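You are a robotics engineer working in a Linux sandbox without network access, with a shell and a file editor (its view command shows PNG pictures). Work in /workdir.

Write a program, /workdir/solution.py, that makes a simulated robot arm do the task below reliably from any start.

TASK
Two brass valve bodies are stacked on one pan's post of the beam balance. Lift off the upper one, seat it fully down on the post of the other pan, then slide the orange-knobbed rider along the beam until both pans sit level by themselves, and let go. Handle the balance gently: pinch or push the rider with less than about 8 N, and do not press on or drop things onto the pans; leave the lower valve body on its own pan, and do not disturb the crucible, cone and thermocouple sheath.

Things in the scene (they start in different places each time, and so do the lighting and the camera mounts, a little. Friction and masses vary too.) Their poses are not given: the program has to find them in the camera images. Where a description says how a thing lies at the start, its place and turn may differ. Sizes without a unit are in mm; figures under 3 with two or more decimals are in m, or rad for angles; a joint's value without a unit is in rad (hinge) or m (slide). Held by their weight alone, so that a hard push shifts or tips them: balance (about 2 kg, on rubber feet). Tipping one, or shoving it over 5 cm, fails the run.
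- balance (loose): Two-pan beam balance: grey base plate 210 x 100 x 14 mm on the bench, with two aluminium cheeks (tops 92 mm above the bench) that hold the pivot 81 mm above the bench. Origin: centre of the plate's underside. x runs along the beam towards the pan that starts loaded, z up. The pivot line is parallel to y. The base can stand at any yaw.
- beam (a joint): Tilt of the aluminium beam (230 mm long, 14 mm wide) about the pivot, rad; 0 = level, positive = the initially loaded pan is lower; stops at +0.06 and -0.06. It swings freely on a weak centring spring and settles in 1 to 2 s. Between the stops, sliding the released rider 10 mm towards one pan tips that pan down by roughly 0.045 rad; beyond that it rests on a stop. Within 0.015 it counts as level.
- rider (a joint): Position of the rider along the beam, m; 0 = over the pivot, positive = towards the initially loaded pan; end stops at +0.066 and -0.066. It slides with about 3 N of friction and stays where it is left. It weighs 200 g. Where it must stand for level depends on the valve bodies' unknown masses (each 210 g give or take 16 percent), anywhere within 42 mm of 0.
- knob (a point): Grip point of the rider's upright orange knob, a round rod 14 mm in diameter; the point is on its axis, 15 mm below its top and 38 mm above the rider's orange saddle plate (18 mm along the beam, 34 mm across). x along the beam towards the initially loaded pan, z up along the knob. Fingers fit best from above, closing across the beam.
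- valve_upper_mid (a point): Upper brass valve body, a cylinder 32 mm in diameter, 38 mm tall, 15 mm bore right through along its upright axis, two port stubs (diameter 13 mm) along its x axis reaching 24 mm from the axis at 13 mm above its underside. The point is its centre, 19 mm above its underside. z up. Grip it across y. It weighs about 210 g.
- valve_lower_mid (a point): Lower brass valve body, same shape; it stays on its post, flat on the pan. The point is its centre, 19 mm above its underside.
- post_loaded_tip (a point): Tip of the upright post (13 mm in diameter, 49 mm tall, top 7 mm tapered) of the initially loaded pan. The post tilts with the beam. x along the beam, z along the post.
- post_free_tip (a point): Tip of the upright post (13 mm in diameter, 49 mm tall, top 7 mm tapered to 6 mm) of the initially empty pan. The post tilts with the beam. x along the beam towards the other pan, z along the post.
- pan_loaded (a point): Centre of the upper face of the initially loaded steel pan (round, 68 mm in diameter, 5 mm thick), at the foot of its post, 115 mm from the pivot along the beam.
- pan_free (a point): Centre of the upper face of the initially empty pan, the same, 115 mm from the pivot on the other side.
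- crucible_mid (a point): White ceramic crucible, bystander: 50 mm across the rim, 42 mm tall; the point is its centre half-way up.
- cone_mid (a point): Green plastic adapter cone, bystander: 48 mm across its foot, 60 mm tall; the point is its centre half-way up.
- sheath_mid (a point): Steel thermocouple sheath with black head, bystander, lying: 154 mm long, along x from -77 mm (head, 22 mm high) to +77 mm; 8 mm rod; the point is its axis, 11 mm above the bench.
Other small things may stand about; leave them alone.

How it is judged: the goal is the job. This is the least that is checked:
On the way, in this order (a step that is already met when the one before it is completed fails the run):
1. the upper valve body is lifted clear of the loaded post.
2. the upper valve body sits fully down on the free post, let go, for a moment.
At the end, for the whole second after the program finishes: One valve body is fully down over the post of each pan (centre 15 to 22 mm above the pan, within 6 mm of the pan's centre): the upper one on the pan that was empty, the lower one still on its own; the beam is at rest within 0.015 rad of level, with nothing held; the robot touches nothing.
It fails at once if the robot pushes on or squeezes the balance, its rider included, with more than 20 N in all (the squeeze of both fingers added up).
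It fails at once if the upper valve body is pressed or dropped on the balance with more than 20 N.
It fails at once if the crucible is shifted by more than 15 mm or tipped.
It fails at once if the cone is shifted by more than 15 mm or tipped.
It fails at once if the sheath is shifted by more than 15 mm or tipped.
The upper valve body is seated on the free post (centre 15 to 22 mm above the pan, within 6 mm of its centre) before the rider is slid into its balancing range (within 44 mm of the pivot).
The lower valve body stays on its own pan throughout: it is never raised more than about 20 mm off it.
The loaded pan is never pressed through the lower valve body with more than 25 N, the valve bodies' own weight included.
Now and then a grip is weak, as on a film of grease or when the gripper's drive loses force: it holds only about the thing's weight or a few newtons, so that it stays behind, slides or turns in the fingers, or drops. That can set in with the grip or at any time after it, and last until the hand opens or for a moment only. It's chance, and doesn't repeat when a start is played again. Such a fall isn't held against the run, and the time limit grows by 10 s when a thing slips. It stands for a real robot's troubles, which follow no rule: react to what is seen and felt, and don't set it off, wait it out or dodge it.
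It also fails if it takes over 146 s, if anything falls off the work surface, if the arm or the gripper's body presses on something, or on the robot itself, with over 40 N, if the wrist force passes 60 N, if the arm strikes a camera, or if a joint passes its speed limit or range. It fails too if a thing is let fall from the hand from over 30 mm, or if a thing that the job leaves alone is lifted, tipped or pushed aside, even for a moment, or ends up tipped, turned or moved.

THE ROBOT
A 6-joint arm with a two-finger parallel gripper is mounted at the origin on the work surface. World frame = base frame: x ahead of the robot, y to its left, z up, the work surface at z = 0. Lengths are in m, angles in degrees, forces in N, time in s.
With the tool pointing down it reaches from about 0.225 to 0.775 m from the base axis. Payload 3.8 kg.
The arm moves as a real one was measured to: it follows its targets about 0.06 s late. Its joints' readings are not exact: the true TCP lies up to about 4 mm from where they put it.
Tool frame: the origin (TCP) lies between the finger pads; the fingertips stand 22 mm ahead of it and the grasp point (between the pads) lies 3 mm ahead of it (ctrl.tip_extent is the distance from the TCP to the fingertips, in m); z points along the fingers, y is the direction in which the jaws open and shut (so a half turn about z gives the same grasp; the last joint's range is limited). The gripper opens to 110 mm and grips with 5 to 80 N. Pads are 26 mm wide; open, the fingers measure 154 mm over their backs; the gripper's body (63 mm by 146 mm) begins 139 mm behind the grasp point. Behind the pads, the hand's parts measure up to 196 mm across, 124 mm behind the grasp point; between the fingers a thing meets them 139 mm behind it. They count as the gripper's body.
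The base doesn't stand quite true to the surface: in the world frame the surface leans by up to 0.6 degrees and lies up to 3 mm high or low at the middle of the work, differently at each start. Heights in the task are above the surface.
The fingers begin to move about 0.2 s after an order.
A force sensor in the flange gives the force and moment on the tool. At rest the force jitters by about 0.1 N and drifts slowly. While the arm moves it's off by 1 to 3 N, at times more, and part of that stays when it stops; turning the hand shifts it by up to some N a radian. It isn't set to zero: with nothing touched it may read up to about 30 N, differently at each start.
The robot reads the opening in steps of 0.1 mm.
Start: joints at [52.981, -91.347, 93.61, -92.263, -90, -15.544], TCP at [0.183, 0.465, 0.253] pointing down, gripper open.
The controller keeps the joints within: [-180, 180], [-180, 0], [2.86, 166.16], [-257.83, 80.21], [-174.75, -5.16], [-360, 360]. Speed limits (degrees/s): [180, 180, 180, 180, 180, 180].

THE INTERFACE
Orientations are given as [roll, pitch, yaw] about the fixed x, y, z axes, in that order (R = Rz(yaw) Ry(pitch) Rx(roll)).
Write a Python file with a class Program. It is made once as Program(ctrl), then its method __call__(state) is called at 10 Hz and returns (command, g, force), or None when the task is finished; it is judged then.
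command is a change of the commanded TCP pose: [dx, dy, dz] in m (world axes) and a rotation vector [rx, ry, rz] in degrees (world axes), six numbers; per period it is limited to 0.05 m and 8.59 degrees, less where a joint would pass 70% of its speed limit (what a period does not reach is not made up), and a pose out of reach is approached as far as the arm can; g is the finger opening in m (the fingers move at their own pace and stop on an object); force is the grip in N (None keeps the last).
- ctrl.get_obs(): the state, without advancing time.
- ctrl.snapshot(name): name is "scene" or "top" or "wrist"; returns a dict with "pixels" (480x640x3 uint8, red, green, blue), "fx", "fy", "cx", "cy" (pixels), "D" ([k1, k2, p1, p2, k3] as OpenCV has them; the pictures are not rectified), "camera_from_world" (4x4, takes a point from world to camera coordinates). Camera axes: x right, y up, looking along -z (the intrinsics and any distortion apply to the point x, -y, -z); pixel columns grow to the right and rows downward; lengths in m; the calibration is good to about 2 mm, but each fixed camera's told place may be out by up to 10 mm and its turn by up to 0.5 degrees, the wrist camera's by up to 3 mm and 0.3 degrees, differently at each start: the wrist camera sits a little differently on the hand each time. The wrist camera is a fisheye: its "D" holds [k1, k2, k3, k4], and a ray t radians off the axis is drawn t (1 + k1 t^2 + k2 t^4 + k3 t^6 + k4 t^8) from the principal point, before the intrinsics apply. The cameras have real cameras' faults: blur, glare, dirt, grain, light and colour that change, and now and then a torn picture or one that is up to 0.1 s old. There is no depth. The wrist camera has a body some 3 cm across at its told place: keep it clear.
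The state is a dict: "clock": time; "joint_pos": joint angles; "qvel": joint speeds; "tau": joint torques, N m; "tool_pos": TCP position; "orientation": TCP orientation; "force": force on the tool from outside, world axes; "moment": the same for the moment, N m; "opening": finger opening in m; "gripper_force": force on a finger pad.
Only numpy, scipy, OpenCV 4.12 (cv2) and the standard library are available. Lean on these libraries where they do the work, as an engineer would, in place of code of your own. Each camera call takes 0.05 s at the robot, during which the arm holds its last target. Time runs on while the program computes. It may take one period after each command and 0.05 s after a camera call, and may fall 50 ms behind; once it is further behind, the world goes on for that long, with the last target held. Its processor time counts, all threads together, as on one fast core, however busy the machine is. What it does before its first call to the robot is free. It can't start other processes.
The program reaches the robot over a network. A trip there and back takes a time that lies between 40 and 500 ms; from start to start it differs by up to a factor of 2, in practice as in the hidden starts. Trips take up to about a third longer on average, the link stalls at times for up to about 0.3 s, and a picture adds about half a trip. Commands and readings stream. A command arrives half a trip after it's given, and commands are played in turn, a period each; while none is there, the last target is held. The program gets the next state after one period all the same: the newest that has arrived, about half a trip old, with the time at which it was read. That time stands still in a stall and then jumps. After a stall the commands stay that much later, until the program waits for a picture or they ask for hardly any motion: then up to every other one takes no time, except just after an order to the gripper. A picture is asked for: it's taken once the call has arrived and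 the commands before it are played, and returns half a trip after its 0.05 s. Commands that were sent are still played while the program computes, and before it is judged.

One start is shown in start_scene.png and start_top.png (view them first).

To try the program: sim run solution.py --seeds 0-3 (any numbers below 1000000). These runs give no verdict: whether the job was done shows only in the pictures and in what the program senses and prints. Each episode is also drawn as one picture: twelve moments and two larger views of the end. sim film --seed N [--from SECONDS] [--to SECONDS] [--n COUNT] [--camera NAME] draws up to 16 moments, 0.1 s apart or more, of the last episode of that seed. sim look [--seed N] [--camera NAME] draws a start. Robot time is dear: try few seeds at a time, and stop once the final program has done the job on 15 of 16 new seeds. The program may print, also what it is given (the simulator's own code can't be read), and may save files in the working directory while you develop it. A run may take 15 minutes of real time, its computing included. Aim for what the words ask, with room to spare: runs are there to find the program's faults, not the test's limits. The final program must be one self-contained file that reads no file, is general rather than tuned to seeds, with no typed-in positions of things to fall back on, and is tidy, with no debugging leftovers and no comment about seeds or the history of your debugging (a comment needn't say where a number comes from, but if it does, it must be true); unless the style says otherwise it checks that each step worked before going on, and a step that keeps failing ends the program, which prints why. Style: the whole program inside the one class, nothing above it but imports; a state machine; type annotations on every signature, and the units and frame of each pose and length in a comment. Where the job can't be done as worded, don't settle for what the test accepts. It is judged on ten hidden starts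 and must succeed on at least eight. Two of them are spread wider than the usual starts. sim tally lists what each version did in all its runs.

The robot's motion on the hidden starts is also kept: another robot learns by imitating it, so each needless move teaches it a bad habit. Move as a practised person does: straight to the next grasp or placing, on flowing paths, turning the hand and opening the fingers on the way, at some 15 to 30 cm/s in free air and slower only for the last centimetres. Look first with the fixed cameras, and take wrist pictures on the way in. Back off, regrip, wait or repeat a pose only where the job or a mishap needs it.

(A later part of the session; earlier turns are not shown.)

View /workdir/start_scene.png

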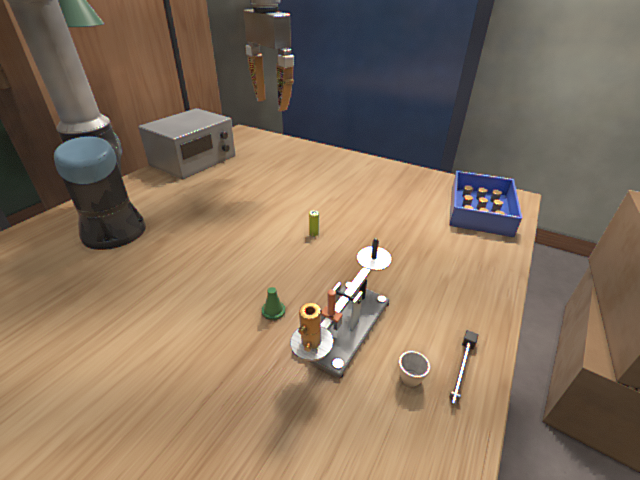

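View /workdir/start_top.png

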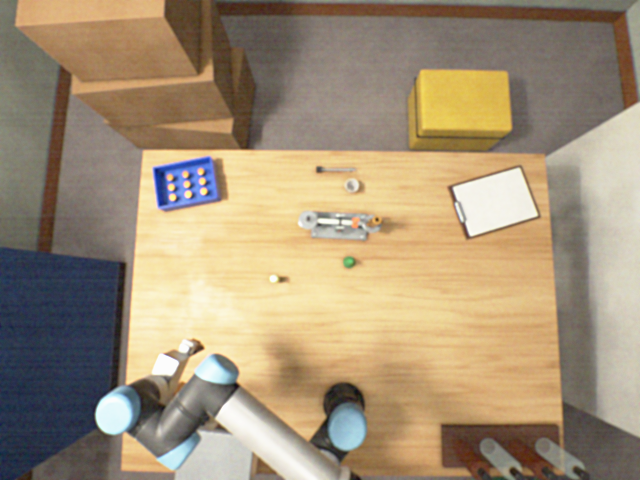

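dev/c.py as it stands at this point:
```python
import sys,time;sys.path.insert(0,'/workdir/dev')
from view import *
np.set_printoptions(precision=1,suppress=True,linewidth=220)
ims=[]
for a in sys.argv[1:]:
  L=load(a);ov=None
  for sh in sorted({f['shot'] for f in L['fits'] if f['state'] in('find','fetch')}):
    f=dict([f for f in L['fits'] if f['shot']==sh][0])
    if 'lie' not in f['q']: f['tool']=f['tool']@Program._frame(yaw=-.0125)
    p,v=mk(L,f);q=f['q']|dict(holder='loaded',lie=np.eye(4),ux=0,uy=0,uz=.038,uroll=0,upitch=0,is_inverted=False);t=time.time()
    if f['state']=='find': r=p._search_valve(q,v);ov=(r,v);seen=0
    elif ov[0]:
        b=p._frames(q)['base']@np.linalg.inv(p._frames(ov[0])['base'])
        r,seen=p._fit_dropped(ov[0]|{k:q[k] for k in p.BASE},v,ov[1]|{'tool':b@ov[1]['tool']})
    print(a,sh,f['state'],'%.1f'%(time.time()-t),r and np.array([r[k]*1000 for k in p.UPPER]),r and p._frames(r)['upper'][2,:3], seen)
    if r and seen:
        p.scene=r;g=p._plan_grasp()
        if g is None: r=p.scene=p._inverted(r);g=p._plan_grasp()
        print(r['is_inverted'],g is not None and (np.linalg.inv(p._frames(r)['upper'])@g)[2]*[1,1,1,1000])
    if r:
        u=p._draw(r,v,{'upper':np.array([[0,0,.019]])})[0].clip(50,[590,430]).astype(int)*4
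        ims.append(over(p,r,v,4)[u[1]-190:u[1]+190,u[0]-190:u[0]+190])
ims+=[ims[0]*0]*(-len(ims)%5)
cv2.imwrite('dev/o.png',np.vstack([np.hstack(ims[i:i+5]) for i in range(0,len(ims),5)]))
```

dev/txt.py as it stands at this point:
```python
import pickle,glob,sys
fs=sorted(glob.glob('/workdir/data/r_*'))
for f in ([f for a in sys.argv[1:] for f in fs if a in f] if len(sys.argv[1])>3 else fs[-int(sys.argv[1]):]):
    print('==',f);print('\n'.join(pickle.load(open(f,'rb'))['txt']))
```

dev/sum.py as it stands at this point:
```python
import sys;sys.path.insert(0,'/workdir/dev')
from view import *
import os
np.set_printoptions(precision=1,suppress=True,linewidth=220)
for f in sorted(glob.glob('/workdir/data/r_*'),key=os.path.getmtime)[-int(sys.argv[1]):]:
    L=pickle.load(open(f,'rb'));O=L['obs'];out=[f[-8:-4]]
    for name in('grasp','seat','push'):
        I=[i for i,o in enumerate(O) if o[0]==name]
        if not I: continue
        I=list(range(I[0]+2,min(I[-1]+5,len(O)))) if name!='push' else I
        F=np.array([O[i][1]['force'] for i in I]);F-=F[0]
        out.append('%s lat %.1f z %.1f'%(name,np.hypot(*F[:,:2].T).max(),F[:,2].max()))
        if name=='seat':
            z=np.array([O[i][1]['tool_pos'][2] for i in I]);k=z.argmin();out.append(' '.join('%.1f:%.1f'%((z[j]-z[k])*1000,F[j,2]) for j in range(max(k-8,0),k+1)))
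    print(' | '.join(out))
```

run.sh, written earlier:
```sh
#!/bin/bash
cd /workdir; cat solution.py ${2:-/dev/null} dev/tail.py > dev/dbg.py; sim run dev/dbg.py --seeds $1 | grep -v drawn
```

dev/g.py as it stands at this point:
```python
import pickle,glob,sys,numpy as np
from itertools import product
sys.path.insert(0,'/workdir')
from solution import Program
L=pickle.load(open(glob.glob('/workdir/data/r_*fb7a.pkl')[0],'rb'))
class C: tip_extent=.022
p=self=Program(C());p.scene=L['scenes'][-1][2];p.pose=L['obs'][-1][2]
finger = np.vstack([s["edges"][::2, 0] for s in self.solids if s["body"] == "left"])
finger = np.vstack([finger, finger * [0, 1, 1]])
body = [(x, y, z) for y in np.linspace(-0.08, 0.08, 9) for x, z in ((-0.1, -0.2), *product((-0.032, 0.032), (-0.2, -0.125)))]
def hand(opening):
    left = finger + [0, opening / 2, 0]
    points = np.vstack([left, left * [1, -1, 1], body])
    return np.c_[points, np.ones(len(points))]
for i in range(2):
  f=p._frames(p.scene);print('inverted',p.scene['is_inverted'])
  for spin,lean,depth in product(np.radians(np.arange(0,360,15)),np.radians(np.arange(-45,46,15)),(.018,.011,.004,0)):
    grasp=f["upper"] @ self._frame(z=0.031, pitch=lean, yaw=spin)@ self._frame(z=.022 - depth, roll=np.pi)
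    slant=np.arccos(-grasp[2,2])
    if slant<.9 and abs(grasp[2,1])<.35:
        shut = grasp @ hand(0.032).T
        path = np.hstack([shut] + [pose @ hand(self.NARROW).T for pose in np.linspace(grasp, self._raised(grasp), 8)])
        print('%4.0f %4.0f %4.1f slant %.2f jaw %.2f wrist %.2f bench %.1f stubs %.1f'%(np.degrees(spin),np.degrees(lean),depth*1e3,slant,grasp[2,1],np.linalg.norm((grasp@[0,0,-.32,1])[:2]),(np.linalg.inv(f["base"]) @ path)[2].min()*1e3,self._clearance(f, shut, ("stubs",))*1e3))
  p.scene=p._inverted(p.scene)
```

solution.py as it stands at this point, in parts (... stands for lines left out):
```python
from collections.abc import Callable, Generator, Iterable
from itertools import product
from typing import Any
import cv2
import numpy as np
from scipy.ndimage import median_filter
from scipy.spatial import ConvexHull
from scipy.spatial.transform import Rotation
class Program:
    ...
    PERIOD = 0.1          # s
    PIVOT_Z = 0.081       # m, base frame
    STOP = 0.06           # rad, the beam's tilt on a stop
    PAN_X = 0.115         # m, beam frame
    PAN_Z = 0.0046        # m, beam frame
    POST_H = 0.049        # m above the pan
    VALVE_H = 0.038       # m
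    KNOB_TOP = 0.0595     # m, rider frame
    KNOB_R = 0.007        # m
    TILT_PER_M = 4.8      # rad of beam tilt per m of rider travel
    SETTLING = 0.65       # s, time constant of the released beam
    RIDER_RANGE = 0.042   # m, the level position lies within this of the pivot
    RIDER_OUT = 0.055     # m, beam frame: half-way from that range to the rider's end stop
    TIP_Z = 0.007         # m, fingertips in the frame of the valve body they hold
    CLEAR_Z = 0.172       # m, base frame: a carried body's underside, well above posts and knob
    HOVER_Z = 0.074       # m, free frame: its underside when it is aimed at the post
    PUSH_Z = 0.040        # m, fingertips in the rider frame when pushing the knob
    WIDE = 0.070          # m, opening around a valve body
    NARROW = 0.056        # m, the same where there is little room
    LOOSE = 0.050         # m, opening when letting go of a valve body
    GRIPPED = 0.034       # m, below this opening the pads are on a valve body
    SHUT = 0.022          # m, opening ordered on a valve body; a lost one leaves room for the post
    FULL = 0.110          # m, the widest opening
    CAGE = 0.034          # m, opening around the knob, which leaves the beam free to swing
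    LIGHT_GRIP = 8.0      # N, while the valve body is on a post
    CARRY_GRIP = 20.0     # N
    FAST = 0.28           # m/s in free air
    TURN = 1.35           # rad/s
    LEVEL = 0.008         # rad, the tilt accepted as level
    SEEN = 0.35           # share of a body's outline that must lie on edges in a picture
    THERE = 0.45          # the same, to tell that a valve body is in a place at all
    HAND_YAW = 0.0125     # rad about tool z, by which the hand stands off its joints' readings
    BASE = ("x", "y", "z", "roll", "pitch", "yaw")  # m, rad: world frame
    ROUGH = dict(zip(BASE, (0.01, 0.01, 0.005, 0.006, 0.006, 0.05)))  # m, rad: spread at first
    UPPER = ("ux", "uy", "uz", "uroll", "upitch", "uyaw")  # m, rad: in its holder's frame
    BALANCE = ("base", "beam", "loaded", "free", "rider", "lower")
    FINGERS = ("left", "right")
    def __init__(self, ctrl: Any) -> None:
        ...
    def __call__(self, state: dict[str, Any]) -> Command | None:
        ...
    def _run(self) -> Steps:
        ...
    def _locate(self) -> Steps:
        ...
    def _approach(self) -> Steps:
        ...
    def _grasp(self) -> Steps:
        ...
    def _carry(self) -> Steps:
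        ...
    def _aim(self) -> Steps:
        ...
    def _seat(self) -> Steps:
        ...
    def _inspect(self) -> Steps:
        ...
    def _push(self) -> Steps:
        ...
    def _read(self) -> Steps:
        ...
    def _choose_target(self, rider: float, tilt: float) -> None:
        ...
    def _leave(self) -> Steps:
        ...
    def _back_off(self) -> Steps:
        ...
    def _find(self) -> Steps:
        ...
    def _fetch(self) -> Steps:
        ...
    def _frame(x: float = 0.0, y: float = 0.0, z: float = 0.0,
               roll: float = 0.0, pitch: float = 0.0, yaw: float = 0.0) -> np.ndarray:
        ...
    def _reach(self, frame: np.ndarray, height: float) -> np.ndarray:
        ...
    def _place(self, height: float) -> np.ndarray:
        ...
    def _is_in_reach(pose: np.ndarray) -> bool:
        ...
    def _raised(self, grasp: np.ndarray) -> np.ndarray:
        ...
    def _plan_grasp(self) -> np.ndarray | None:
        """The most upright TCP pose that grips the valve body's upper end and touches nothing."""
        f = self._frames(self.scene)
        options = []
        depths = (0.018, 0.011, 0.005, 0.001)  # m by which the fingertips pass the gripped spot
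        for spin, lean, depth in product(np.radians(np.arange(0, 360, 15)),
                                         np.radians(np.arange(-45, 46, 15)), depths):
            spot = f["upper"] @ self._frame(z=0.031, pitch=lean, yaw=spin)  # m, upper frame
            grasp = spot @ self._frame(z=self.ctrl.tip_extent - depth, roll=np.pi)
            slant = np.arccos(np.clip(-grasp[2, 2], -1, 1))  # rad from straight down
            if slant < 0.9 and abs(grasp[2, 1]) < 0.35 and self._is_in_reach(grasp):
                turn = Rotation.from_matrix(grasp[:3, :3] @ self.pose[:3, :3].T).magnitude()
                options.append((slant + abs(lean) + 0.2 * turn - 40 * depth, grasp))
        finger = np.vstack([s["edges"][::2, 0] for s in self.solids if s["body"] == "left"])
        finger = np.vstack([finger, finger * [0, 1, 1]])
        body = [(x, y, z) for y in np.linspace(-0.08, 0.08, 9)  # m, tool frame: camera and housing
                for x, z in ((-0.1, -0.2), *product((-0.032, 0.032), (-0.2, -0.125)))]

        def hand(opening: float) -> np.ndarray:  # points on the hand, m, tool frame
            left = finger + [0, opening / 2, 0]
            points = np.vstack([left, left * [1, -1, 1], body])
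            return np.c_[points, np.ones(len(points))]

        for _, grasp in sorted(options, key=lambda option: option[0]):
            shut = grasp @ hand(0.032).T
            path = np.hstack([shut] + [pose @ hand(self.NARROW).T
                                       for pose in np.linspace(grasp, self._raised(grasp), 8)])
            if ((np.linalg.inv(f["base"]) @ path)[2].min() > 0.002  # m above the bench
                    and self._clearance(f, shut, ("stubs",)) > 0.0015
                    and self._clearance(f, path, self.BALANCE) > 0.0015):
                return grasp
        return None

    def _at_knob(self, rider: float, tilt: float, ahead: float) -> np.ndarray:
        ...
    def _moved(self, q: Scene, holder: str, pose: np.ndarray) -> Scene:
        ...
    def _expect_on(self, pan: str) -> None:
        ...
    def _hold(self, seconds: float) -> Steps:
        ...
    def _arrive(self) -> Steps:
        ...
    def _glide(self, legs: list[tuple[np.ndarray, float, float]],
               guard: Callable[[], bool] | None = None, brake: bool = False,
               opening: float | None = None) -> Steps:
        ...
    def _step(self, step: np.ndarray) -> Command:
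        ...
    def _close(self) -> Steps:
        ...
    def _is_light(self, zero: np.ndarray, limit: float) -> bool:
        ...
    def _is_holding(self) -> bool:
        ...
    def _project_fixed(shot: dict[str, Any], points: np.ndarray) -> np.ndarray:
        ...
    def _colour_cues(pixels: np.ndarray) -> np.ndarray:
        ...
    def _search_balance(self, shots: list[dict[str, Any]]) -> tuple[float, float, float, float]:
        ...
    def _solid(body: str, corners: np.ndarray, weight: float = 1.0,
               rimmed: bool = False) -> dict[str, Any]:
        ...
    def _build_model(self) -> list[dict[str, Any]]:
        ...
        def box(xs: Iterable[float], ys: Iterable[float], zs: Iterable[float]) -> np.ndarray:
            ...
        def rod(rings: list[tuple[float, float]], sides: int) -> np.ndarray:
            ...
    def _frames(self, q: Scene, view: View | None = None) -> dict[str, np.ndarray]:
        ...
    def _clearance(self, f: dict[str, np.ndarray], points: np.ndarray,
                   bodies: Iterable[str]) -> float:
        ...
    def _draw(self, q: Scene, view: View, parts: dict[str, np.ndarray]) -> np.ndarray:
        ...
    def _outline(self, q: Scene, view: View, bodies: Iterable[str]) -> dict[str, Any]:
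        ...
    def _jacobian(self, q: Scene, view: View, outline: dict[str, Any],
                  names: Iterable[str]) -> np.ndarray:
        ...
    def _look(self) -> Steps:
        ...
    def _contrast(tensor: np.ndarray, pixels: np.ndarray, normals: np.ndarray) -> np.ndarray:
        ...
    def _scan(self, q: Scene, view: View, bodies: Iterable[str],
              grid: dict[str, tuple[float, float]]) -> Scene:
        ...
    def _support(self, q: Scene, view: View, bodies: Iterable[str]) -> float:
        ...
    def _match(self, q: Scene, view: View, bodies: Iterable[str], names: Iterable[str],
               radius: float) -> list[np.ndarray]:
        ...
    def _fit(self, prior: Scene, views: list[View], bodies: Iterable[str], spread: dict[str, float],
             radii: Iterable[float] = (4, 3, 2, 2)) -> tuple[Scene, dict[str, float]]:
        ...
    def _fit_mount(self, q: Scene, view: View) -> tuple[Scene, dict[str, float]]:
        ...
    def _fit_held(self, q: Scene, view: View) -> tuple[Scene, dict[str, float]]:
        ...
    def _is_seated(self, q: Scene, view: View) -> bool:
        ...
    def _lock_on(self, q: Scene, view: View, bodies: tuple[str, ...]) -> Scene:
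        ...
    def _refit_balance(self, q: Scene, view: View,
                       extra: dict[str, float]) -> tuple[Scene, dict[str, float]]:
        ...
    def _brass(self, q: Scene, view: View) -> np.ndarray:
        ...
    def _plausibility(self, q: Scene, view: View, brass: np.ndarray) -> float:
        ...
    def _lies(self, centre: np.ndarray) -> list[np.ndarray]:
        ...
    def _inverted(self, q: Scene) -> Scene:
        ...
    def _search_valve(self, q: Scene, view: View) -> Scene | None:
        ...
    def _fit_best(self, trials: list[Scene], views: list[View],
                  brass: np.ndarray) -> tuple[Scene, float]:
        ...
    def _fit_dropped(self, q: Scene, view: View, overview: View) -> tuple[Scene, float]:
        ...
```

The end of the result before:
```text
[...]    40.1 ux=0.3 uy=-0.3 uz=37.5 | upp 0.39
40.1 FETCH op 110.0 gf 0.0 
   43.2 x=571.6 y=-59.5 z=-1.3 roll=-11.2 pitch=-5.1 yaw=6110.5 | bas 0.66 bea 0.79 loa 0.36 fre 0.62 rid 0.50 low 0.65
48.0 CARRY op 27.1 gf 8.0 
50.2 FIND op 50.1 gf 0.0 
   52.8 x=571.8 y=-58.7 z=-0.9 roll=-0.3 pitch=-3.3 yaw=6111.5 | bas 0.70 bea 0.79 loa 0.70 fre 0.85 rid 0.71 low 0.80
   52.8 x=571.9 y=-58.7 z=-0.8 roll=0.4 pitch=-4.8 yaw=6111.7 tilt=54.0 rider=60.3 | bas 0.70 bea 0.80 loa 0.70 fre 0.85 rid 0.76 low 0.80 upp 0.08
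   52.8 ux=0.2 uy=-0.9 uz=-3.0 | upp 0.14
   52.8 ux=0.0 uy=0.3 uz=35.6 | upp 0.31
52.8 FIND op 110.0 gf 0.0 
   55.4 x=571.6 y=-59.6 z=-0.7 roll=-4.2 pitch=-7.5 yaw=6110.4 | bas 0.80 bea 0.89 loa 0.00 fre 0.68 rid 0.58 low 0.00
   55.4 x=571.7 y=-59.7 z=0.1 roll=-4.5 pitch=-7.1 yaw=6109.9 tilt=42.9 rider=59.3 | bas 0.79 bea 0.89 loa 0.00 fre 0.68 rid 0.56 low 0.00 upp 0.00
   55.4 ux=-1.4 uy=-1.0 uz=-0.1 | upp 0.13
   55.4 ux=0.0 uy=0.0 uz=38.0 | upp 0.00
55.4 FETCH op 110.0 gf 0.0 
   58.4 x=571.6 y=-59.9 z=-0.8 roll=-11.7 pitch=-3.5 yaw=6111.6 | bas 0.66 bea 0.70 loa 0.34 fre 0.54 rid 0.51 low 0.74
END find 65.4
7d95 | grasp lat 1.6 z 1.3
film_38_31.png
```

```bash
cd /workdir && sim film --seed 31 --from 20.0 --to 24.5 --n 12 --camera wrist; python3 - <<'EOF'
import pickle,glob,numpy as np
np.set_printoptions(precision=3,suppress=True,linewidth=200)
L=pickle.load(open(glob.glob('/workdir/data/r_*7d95.pkl')[0],'rb'))
for n,st,P,r in L['obs']:
    if 19.3<st['clock']<22.3: print(n,'%.1f'%st['clock'],st['tool_pos'],'op %.1f gf %.1f'%(st['opening']*1e3,st['gripper_force']),st['force'].round(1))
for n,k,s in L['scenes']:
    if n=='find': print(n,k,s['holder'],np.array([s[x] for x in 'ux uy uz uroll upitch uyaw'.split()]),s['lie'][:3,2].round(2))
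EOF
```

```text
picture: /workdir/pics/part_0_31.png
fetch 19.4 [ 0.406 -0.302  0.093] op 56.0 gf 0.0 [-20.9 -10.    2.8]
fetch 19.5 [ 0.406 -0.302  0.082] op 56.0 gf 0.0 [-20.9 -10.3   3.4]
fetch 19.6 [ 0.406 -0.302  0.07 ] op 56.0 gf 0.0 [-21.1 -11.2   2.6]
fetch 19.6 [ 0.406 -0.302  0.068] op 56.0 gf 0.0 [-21.  -10.8   1.9]
fetch 19.7 [ 0.406 -0.302  0.058] op 56.0 gf 0.0 [-21.5 -10.9   2.5]
fetch 19.9 [ 0.406 -0.301  0.041] op 56.0 gf 0.0 [-20.7 -11.1   2.8]
fetch 20.0 [ 0.406 -0.302  0.036] op 56.0 gf 0.0 [-21.2 -10.2   2.1]
fetch 20.1 [ 0.406 -0.301  0.033] op 56.0 gf 0.0 [-21.1 -10.6   2.1]
fetch 20.2 [ 0.406 -0.302  0.033] op 56.0 gf 0.0 [-21.4 -10.9   3.3]
fetch 20.3 [ 0.406 -0.302  0.033] op 56.0 gf 0.0 [-21.4 -10.6   3.2]
fetch 20.4 [ 0.406 -0.302  0.033] op 34.0 gf 1.2 [-21.3  -9.2   4. ]
carry 20.5 [ 0.406 -0.302  0.033] op 28.3 gf 7.7 [-21.6 -10.7   2.7]
carry 20.6 [ 0.406 -0.302  0.033] op 28.3 gf 7.7 [-21.1 -10.8   2.9]
carry 20.7 [ 0.406 -0.302  0.033] op 28.3 gf 7.7 [-21.5 -10.6   2.9]
carry 20.8 [ 0.406 -0.302  0.033] op 28.3 gf 7.7 [-21.2 -10.5   2.9]
carry 20.9 [ 0.406 -0.302  0.033] op 28.3 gf 7.7 [-21.2 -10.6   2.9]
carry 21.0 [ 0.406 -0.302  0.033] op 28.3 gf 7.7 [-21.1 -10.5   2.8]
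carry 21.1 [ 0.406 -0.302  0.033] op 26.8 gf 19.2 [-20.9 -10.5   2. ]
carry 21.2 [ 0.406 -0.301  0.034] op 26.8 gf 19.1 [-21.4 -10.    0.8]
carry 21.3 [ 0.406 -0.301  0.039] op 26.4 gf 18.9 [-21.1 -10.6  -1.1]
carry 21.4 [ 0.406 -0.301  0.047] op 23.1 gf 0.0 [-20.6  -9.8   2. ]
carry 21.5 [ 0.406 -0.302  0.059] op 22.2 gf 0.0 [-20.9 -11.8   3. ]
carry 21.6 [ 0.406 -0.302  0.073] op 22.1 gf 0.0 [-20.4  -9.9   2. ]
carry 21.7 [ 0.406 -0.302  0.088] op 22.1 gf 0.0 [-22.5 -10.4   1.5]
carry 21.8 [ 0.406 -0.302  0.101] op 22.1 gf 0.0 [-21.1 -11.    1.8]
carry 21.9 [ 0.406 -0.302  0.113] op 22.1 gf 0.0 [-23.2 -11.7   0.9]
carry 22.0 [ 0.406 -0.302  0.126] op 22.1 gf 0.0 [-21.9 -11.8   3.7]
carry 22.1 [ 0.406 -0.302  0.135] op 22.1 gf 0.0 [-21.6 -10.2   2.4]
carry 22.2 [ 0.406 -0.302  0.137] op 22.1 gf 0.0 [-21.4 -10.9   2.6]
find 4 base [-0.096 -0.267  0.018  0.     0.001 -0.047] [ 1. -0.  0.]
find 6 loaded [0.    0.    0.038 0.    0.    1.566] [0. 0. 1.]
find 7 base [-0.091 -0.271  0.017  0.    -0.     0.021] [0.87 0.5  0.  ]
find 9 base [-0.092 -0.267  0.017 -0.     0.    -0.035] [0.5  0.87 0.  ]
find 11 loaded [0.    0.    0.038 0.    0.    2.611] [0. 0. 1.]
find 12 base [-0.084 -0.278  0.015 -0.    -0.    -0.005] [ 0.26 -0.97  0.  ]
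```

View /workdir/pics/part_0_31.png

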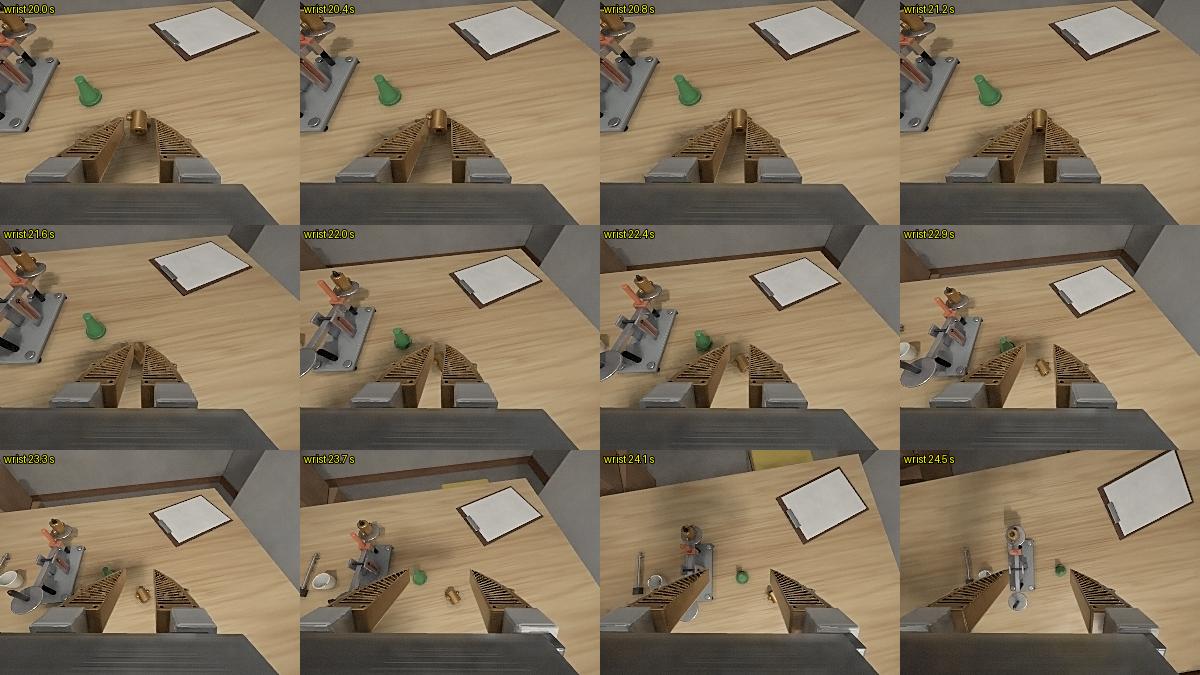

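```bash
cd /workdir && cat > dev/tidy4.py <<'EOF'
s=open('/workdir/solution.py').read()
def r(a,b):
    global s
    assert s.count(a)==1,(s.count(a),a)
    s=s.replace(a,b)
r('''        depths = (0.018, 0.011, 0.005, 0.001)  # m by which the fingertips pass the gripped spot
        for spin, lean, depth in product(np.radians(np.arange(0, 360, 15)),
                                         np.radians(np.arange(-45, 46, 15)), depths):
            spot = f["upper"] @ self._frame(z=0.031, pitch=lean, yaw=spin)  # m, upper frame
''','''        # m: the gripped spot's height in the upper frame, and how far the fingertips pass it
        holds = (0.031, 0.018), (0.031, 0.011), (0.033, 0.009), (0.035, 0.008)
        for spin, lean, (height, depth) in product(np.radians(np.arange(0, 360, 7.5)),
                                                   np.radians(np.arange(-45, 46, 15)), holds):
            spot = f["upper"] @ self._frame(z=height, pitch=lean, yaw=spin)
''')
open('/workdir/solution.py','w').write(s)
EOF
python3 dev/tidy4.py; python3 dev/c.py fb7a 7d95 | grep -A1 fetch; dev/run.sh 31 dev/inj.py; python3 dev/txt.py 1 | grep -v '^   .*uroll'; python3 dev/sum.py 1; ls -t pics | head -1
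```

```text
fb7a 5 fetch 3.0 [ -89.9 -269.    17.3    0.1    2.6   31.2] [ 0.4 -0.9 -0. ] 0.5413738828716856
False [ 0.7  0.  -0.7 44.9]
--
fb7a 8 fetch 3.0 [ -89.6 -269.3   17.4   -0.1    2.3   69.1] [ 0.4 -0.9 -0. ] 0.478743664326112
False [ 0.7  0.  -0.7 44.9]
--
fb7a 10 fetch 3.1 [ -89.9 -269.    16.3   -0.7    3.1 -234.4] [ 0.5 -0.9 -0. ] 0.5336192275538589
False [ 0.7  0.  -0.7 44.9]
--
7d95 5 fetch 3.3 [ -95.3 -267.8   17.     0.1    6.2  -33.6] [ 0.5 -0.9  0. ] 0.5363061615915009
False [ 0.7  0.  -0.7 42.2]
--
7d95 8 fetch 3.3 [ -90.9 -269.5   18.3   -0.1    0.2   67.3] [ 0.5 -0.9  0. ] 0.44543912117941337
False [ 0.7 -0.  -0.7 42.2]
--
7d95 10 fetch 3.4 [ -91.3 -267.5   15.6   -0.2    0.1  255.1] [-0. -1.  0.] 0.6729809461966069
True False
--
7d95 13 fetch 3.5 [ -83.9 -277.1   17.6    2.7    0.7   -2.8] [0.1 1.  0. ] 0.5605794653038069
True False
seed 31: ran (18.56 s, 1.69 s of it while the program computed)
  peaks (forces smoothed over 0.04 s; joint_speed as a share of its limit): {'wrist_N': 5.78, 'joint_speed': 0.32}
  printed:
    inject at 14
    stopped: the dropped valve body lies where the fingers cannot grip it
    data/r_221994_beab.pkl locate approach grasp carry aim find fetch | tilt 0.0523 
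1 run
== /workdir/data/r_221994_beab.pkl
0.0 LOCATE op 110.6 gf 0.0 
0.0 APPROACH op 110.6 gf 0.0 
   5.4 mx=1.0 my=2.6 mz=-1.0 | lef 0.62 rig 0.68
   5.4 x=571.6 y=-57.4 z=-1.5 roll=-1.7 pitch=3.2 yaw=6110.2 | bas 0.63 bea 0.74 loa 0.71 fre 0.70 rid 0.56 low 0.53 upp 0.72
   5.4 x=571.5 y=-57.4 z=-1.5 roll=-1.9 pitch=2.3 yaw=6110.3 rider=59.4 lx=0.4 ly=-0.3 ux=0.3 uy=-0.0 uyaw=456.0 | bas 0.62 bea 0.80 loa 0.74 fre 0.65 rid 0.83 low 0.61 upp 0.72 stu 0.27
5.4 GRASP op 70.0 gf 0.0 
7.7 CARRY op 29.9 gf 8.0 
9.6 AIM op 29.1 gf 20.0 
11.0 FIND op 22.1 gf 0.0 
   13.0 x=572.1 y=-59.6 z=-0.7 roll=-6.4 pitch=-6.5 yaw=6112.6 | bas 0.80 bea 0.81 loa 0.80 fre 0.77 rid 0.79 low 0.78
   13.0 x=572.1 y=-59.7 z=-0.8 roll=-7.2 pitch=-7.9 yaw=6113.1 tilt=52.3 rider=60.1 | bas 0.80 bea 0.82 loa 0.82 fre 0.77 rid 0.78 low 0.77 upp 0.10
   13.0 ux=0.2 uy=0.6 uz=-1.3 | upp 0.15
   13.0 ux=0.3 uy=-0.4 uz=38.5 | upp 0.32
13.0 FETCH op 110.0 gf 0.0 
   16.1 x=571.5 y=-59.7 z=-1.2 roll=-11.2 pitch=-5.2 yaw=6111.4 | bas 0.66 bea 0.77 loa 0.34 fre 0.55 rid 0.51 low 0.61
END stopped: the dropped valve body lies where the fingers cannot grip it 15.3
beab | grasp lat 1.4 z 1.1
film_39_31.png
```

```bash
cd /workdir && sed -i "s/fb7a/beab/; s/for spin,lean,depth in product(np.radians(np.arange(0,360,15)),np.radians(np.arange(-45,46,15)),(.018,.011,.004,0))/for spin,lean,(h,depth) in product(np.radians(np.arange(0,180,7.5)),np.radians(np.arange(-60,61,15)),((.033,.009),(.035,.008),(.037,.008),(.038,.008)))/; s/z=0.031, pitch/z=h, pitch/; s/depth\*1e3,slant/h*1e3,slant/; s/abs(grasp\[2,1\])<.35/abs(grasp[2,1])<.15/" dev/g.py; python3 dev/g.py
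```

```text
inverted True
  53   45 33.0 slant 0.79 jaw -0.14 wrist 0.76 bench -1.5 stubs -4.3
  53   45 35.0 slant 0.79 jaw -0.14 wrist 0.76 bench -0.8 stubs -3.0
  53   45 37.0 slant 0.79 jaw -0.14 wrist 0.76 bench -0.8 stubs -1.5
  53   45 38.0 slant 0.79 jaw -0.14 wrist 0.76 bench -0.8 stubs -1.2
  53   60 33.0 slant 0.54 jaw -0.14 wrist 0.69 bench -0.4 stubs -3.6
  53   60 35.0 slant 0.54 jaw -0.14 wrist 0.69 bench 0.4 stubs -3.1
  53   60 37.0 slant 0.54 jaw -0.14 wrist 0.69 bench 0.4 stubs -2.2
  53   60 38.0 slant 0.54 jaw -0.14 wrist 0.69 bench 0.4 stubs -1.5
  60   45 33.0 slant 0.78 jaw -0.01 wrist 0.76 bench 2.2 stubs -5.3
  60   45 35.0 slant 0.78 jaw -0.01 wrist 0.77 bench 2.9 stubs -3.5
  60   45 37.0 slant 0.78 jaw -0.01 wrist 0.77 bench 2.9 stubs -3.6
  60   45 38.0 slant 0.78 jaw -0.01 wrist 0.77 bench 2.9 stubs -3.2
  60   60 33.0 slant 0.52 jaw -0.01 wrist 0.70 bench 3.3 stubs -4.0
  60   60 35.0 slant 0.52 jaw -0.01 wrist 0.70 bench 4.2 stubs -5.3
  60   60 37.0 slant 0.52 jaw -0.01 wrist 0.70 bench 4.2 stubs -3.6
  60   60 38.0 slant 0.52 jaw -0.01 wrist 0.70 bench 4.2 stubs -2.6
  68   45 33.0 slant 0.79 jaw 0.12 wrist 0.77 bench -1.5 stubs -4.7
  68   45 35.0 slant 0.79 jaw 0.12 wrist 0.77 bench -0.8 stubs -5.2
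  68   45 37.0 slant 0.79 jaw 0.12 wrist 0.78 bench -0.8 stubs -5.4
  68   45 38.0 slant 0.79 jaw 0.12 wrist 0.78 bench -0.8 stubs -4.4
  68   60 33.0 slant 0.53 jaw 0.12 wrist 0.71 bench -0.4 stubs -5.3
  68   60 35.0 slant 0.53 jaw 0.12 wrist 0.71 bench 0.4 stubs -4.7
  68   60 37.0 slant 0.53 jaw 0.12 wrist 0.71 bench 0.4 stubs -3.4
  68   60 38.0 slant 0.53 jaw 0.12 wrist 0.71 bench 0.4 stubs -3.0
inverted False
 112  -60 33.0 slant 0.54 jaw 0.12 wrist 0.38 bench -0.4 stubs 0.8
 112  -60 35.0 slant 0.54 jaw 0.12 wrist 0.38 bench 0.5 stubs 3.2
 112  -60 37.0 slant 0.54 jaw 0.12 wrist 0.38 bench 0.5 stubs 4.6
 112  -60 38.0 slant 0.54 jaw 0.12 wrist 0.38 bench 0.5 stubs 5.3
 112  -45 33.0 slant 0.80 jaw 0.12 wrist 0.32 bench -1.5 stubs 0.5
 112  -45 35.0 slant 0.80 jaw 0.12 wrist 0.32 bench -0.8 stubs 2.1
 112  -45 37.0 slant 0.80 jaw 0.12 wrist 0.32 bench -0.8 stubs 4.1
 112  -45 38.0 slant 0.80 jaw 0.12 wrist 0.32 bench -0.8 stubs 5.0
 120  -60 33.0 slant 0.53 jaw -0.01 wrist 0.36 bench 3.4 stubs 2.4
 120  -60 35.0 slant 0.53 jaw -0.01 wrist 0.36 bench 4.3 stubs 4.3
 120  -60 37.0 slant 0.53 jaw -0.01 wrist 0.36 bench 4.3 stubs 6.1
 120  -60 38.0 slant 0.53 jaw -0.01 wrist 0.36 bench 4.3 stubs 6.8
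 120  -45 33.0 slant 0.79 jaw -0.01 wrist 0.30 bench 2.3 stubs 2.1
 120  -45 35.0 slant 0.79 jaw -0.01 wrist 0.30 bench 3.0 stubs 3.6
 120  -45 37.0 slant 0.79 jaw -0.01 wrist 0.30 bench 3.0 stubs 5.0
 120  -45 38.0 slant 0.79 jaw -0.01 wrist 0.30 bench 3.0 stubs 5.7
 128  -60 33.0 slant 0.54 jaw -0.14 wrist 0.34 bench -0.4 stubs 4.1
 128  -60 35.0 slant 0.54 jaw -0.14 wrist 0.34 bench 0.5 stubs 5.6
 128  -60 37.0 slant 0.54 jaw -0.14 wrist 0.34 bench 0.5 stubs 7.0
 128  -60 38.0 slant 0.54 jaw -0.14 wrist 0.34 bench 0.5 stubs 7.8
 128  -45 33.0 slant 0.80 jaw -0.14 wrist 0.29 bench -1.5 stubs 3.2
 128  -45 35.0 slant 0.80 jaw -0.14 wrist 0.28 bench -0.8 stubs 5.1
 128  -45 37.0 slant 0.80 jaw -0.14 wrist 0.28 bench -0.8 stubs 6.5
 128  -45 38.0 slant 0.80 jaw -0.14 wrist 0.28 bench -0.8 stubs 7.2
```

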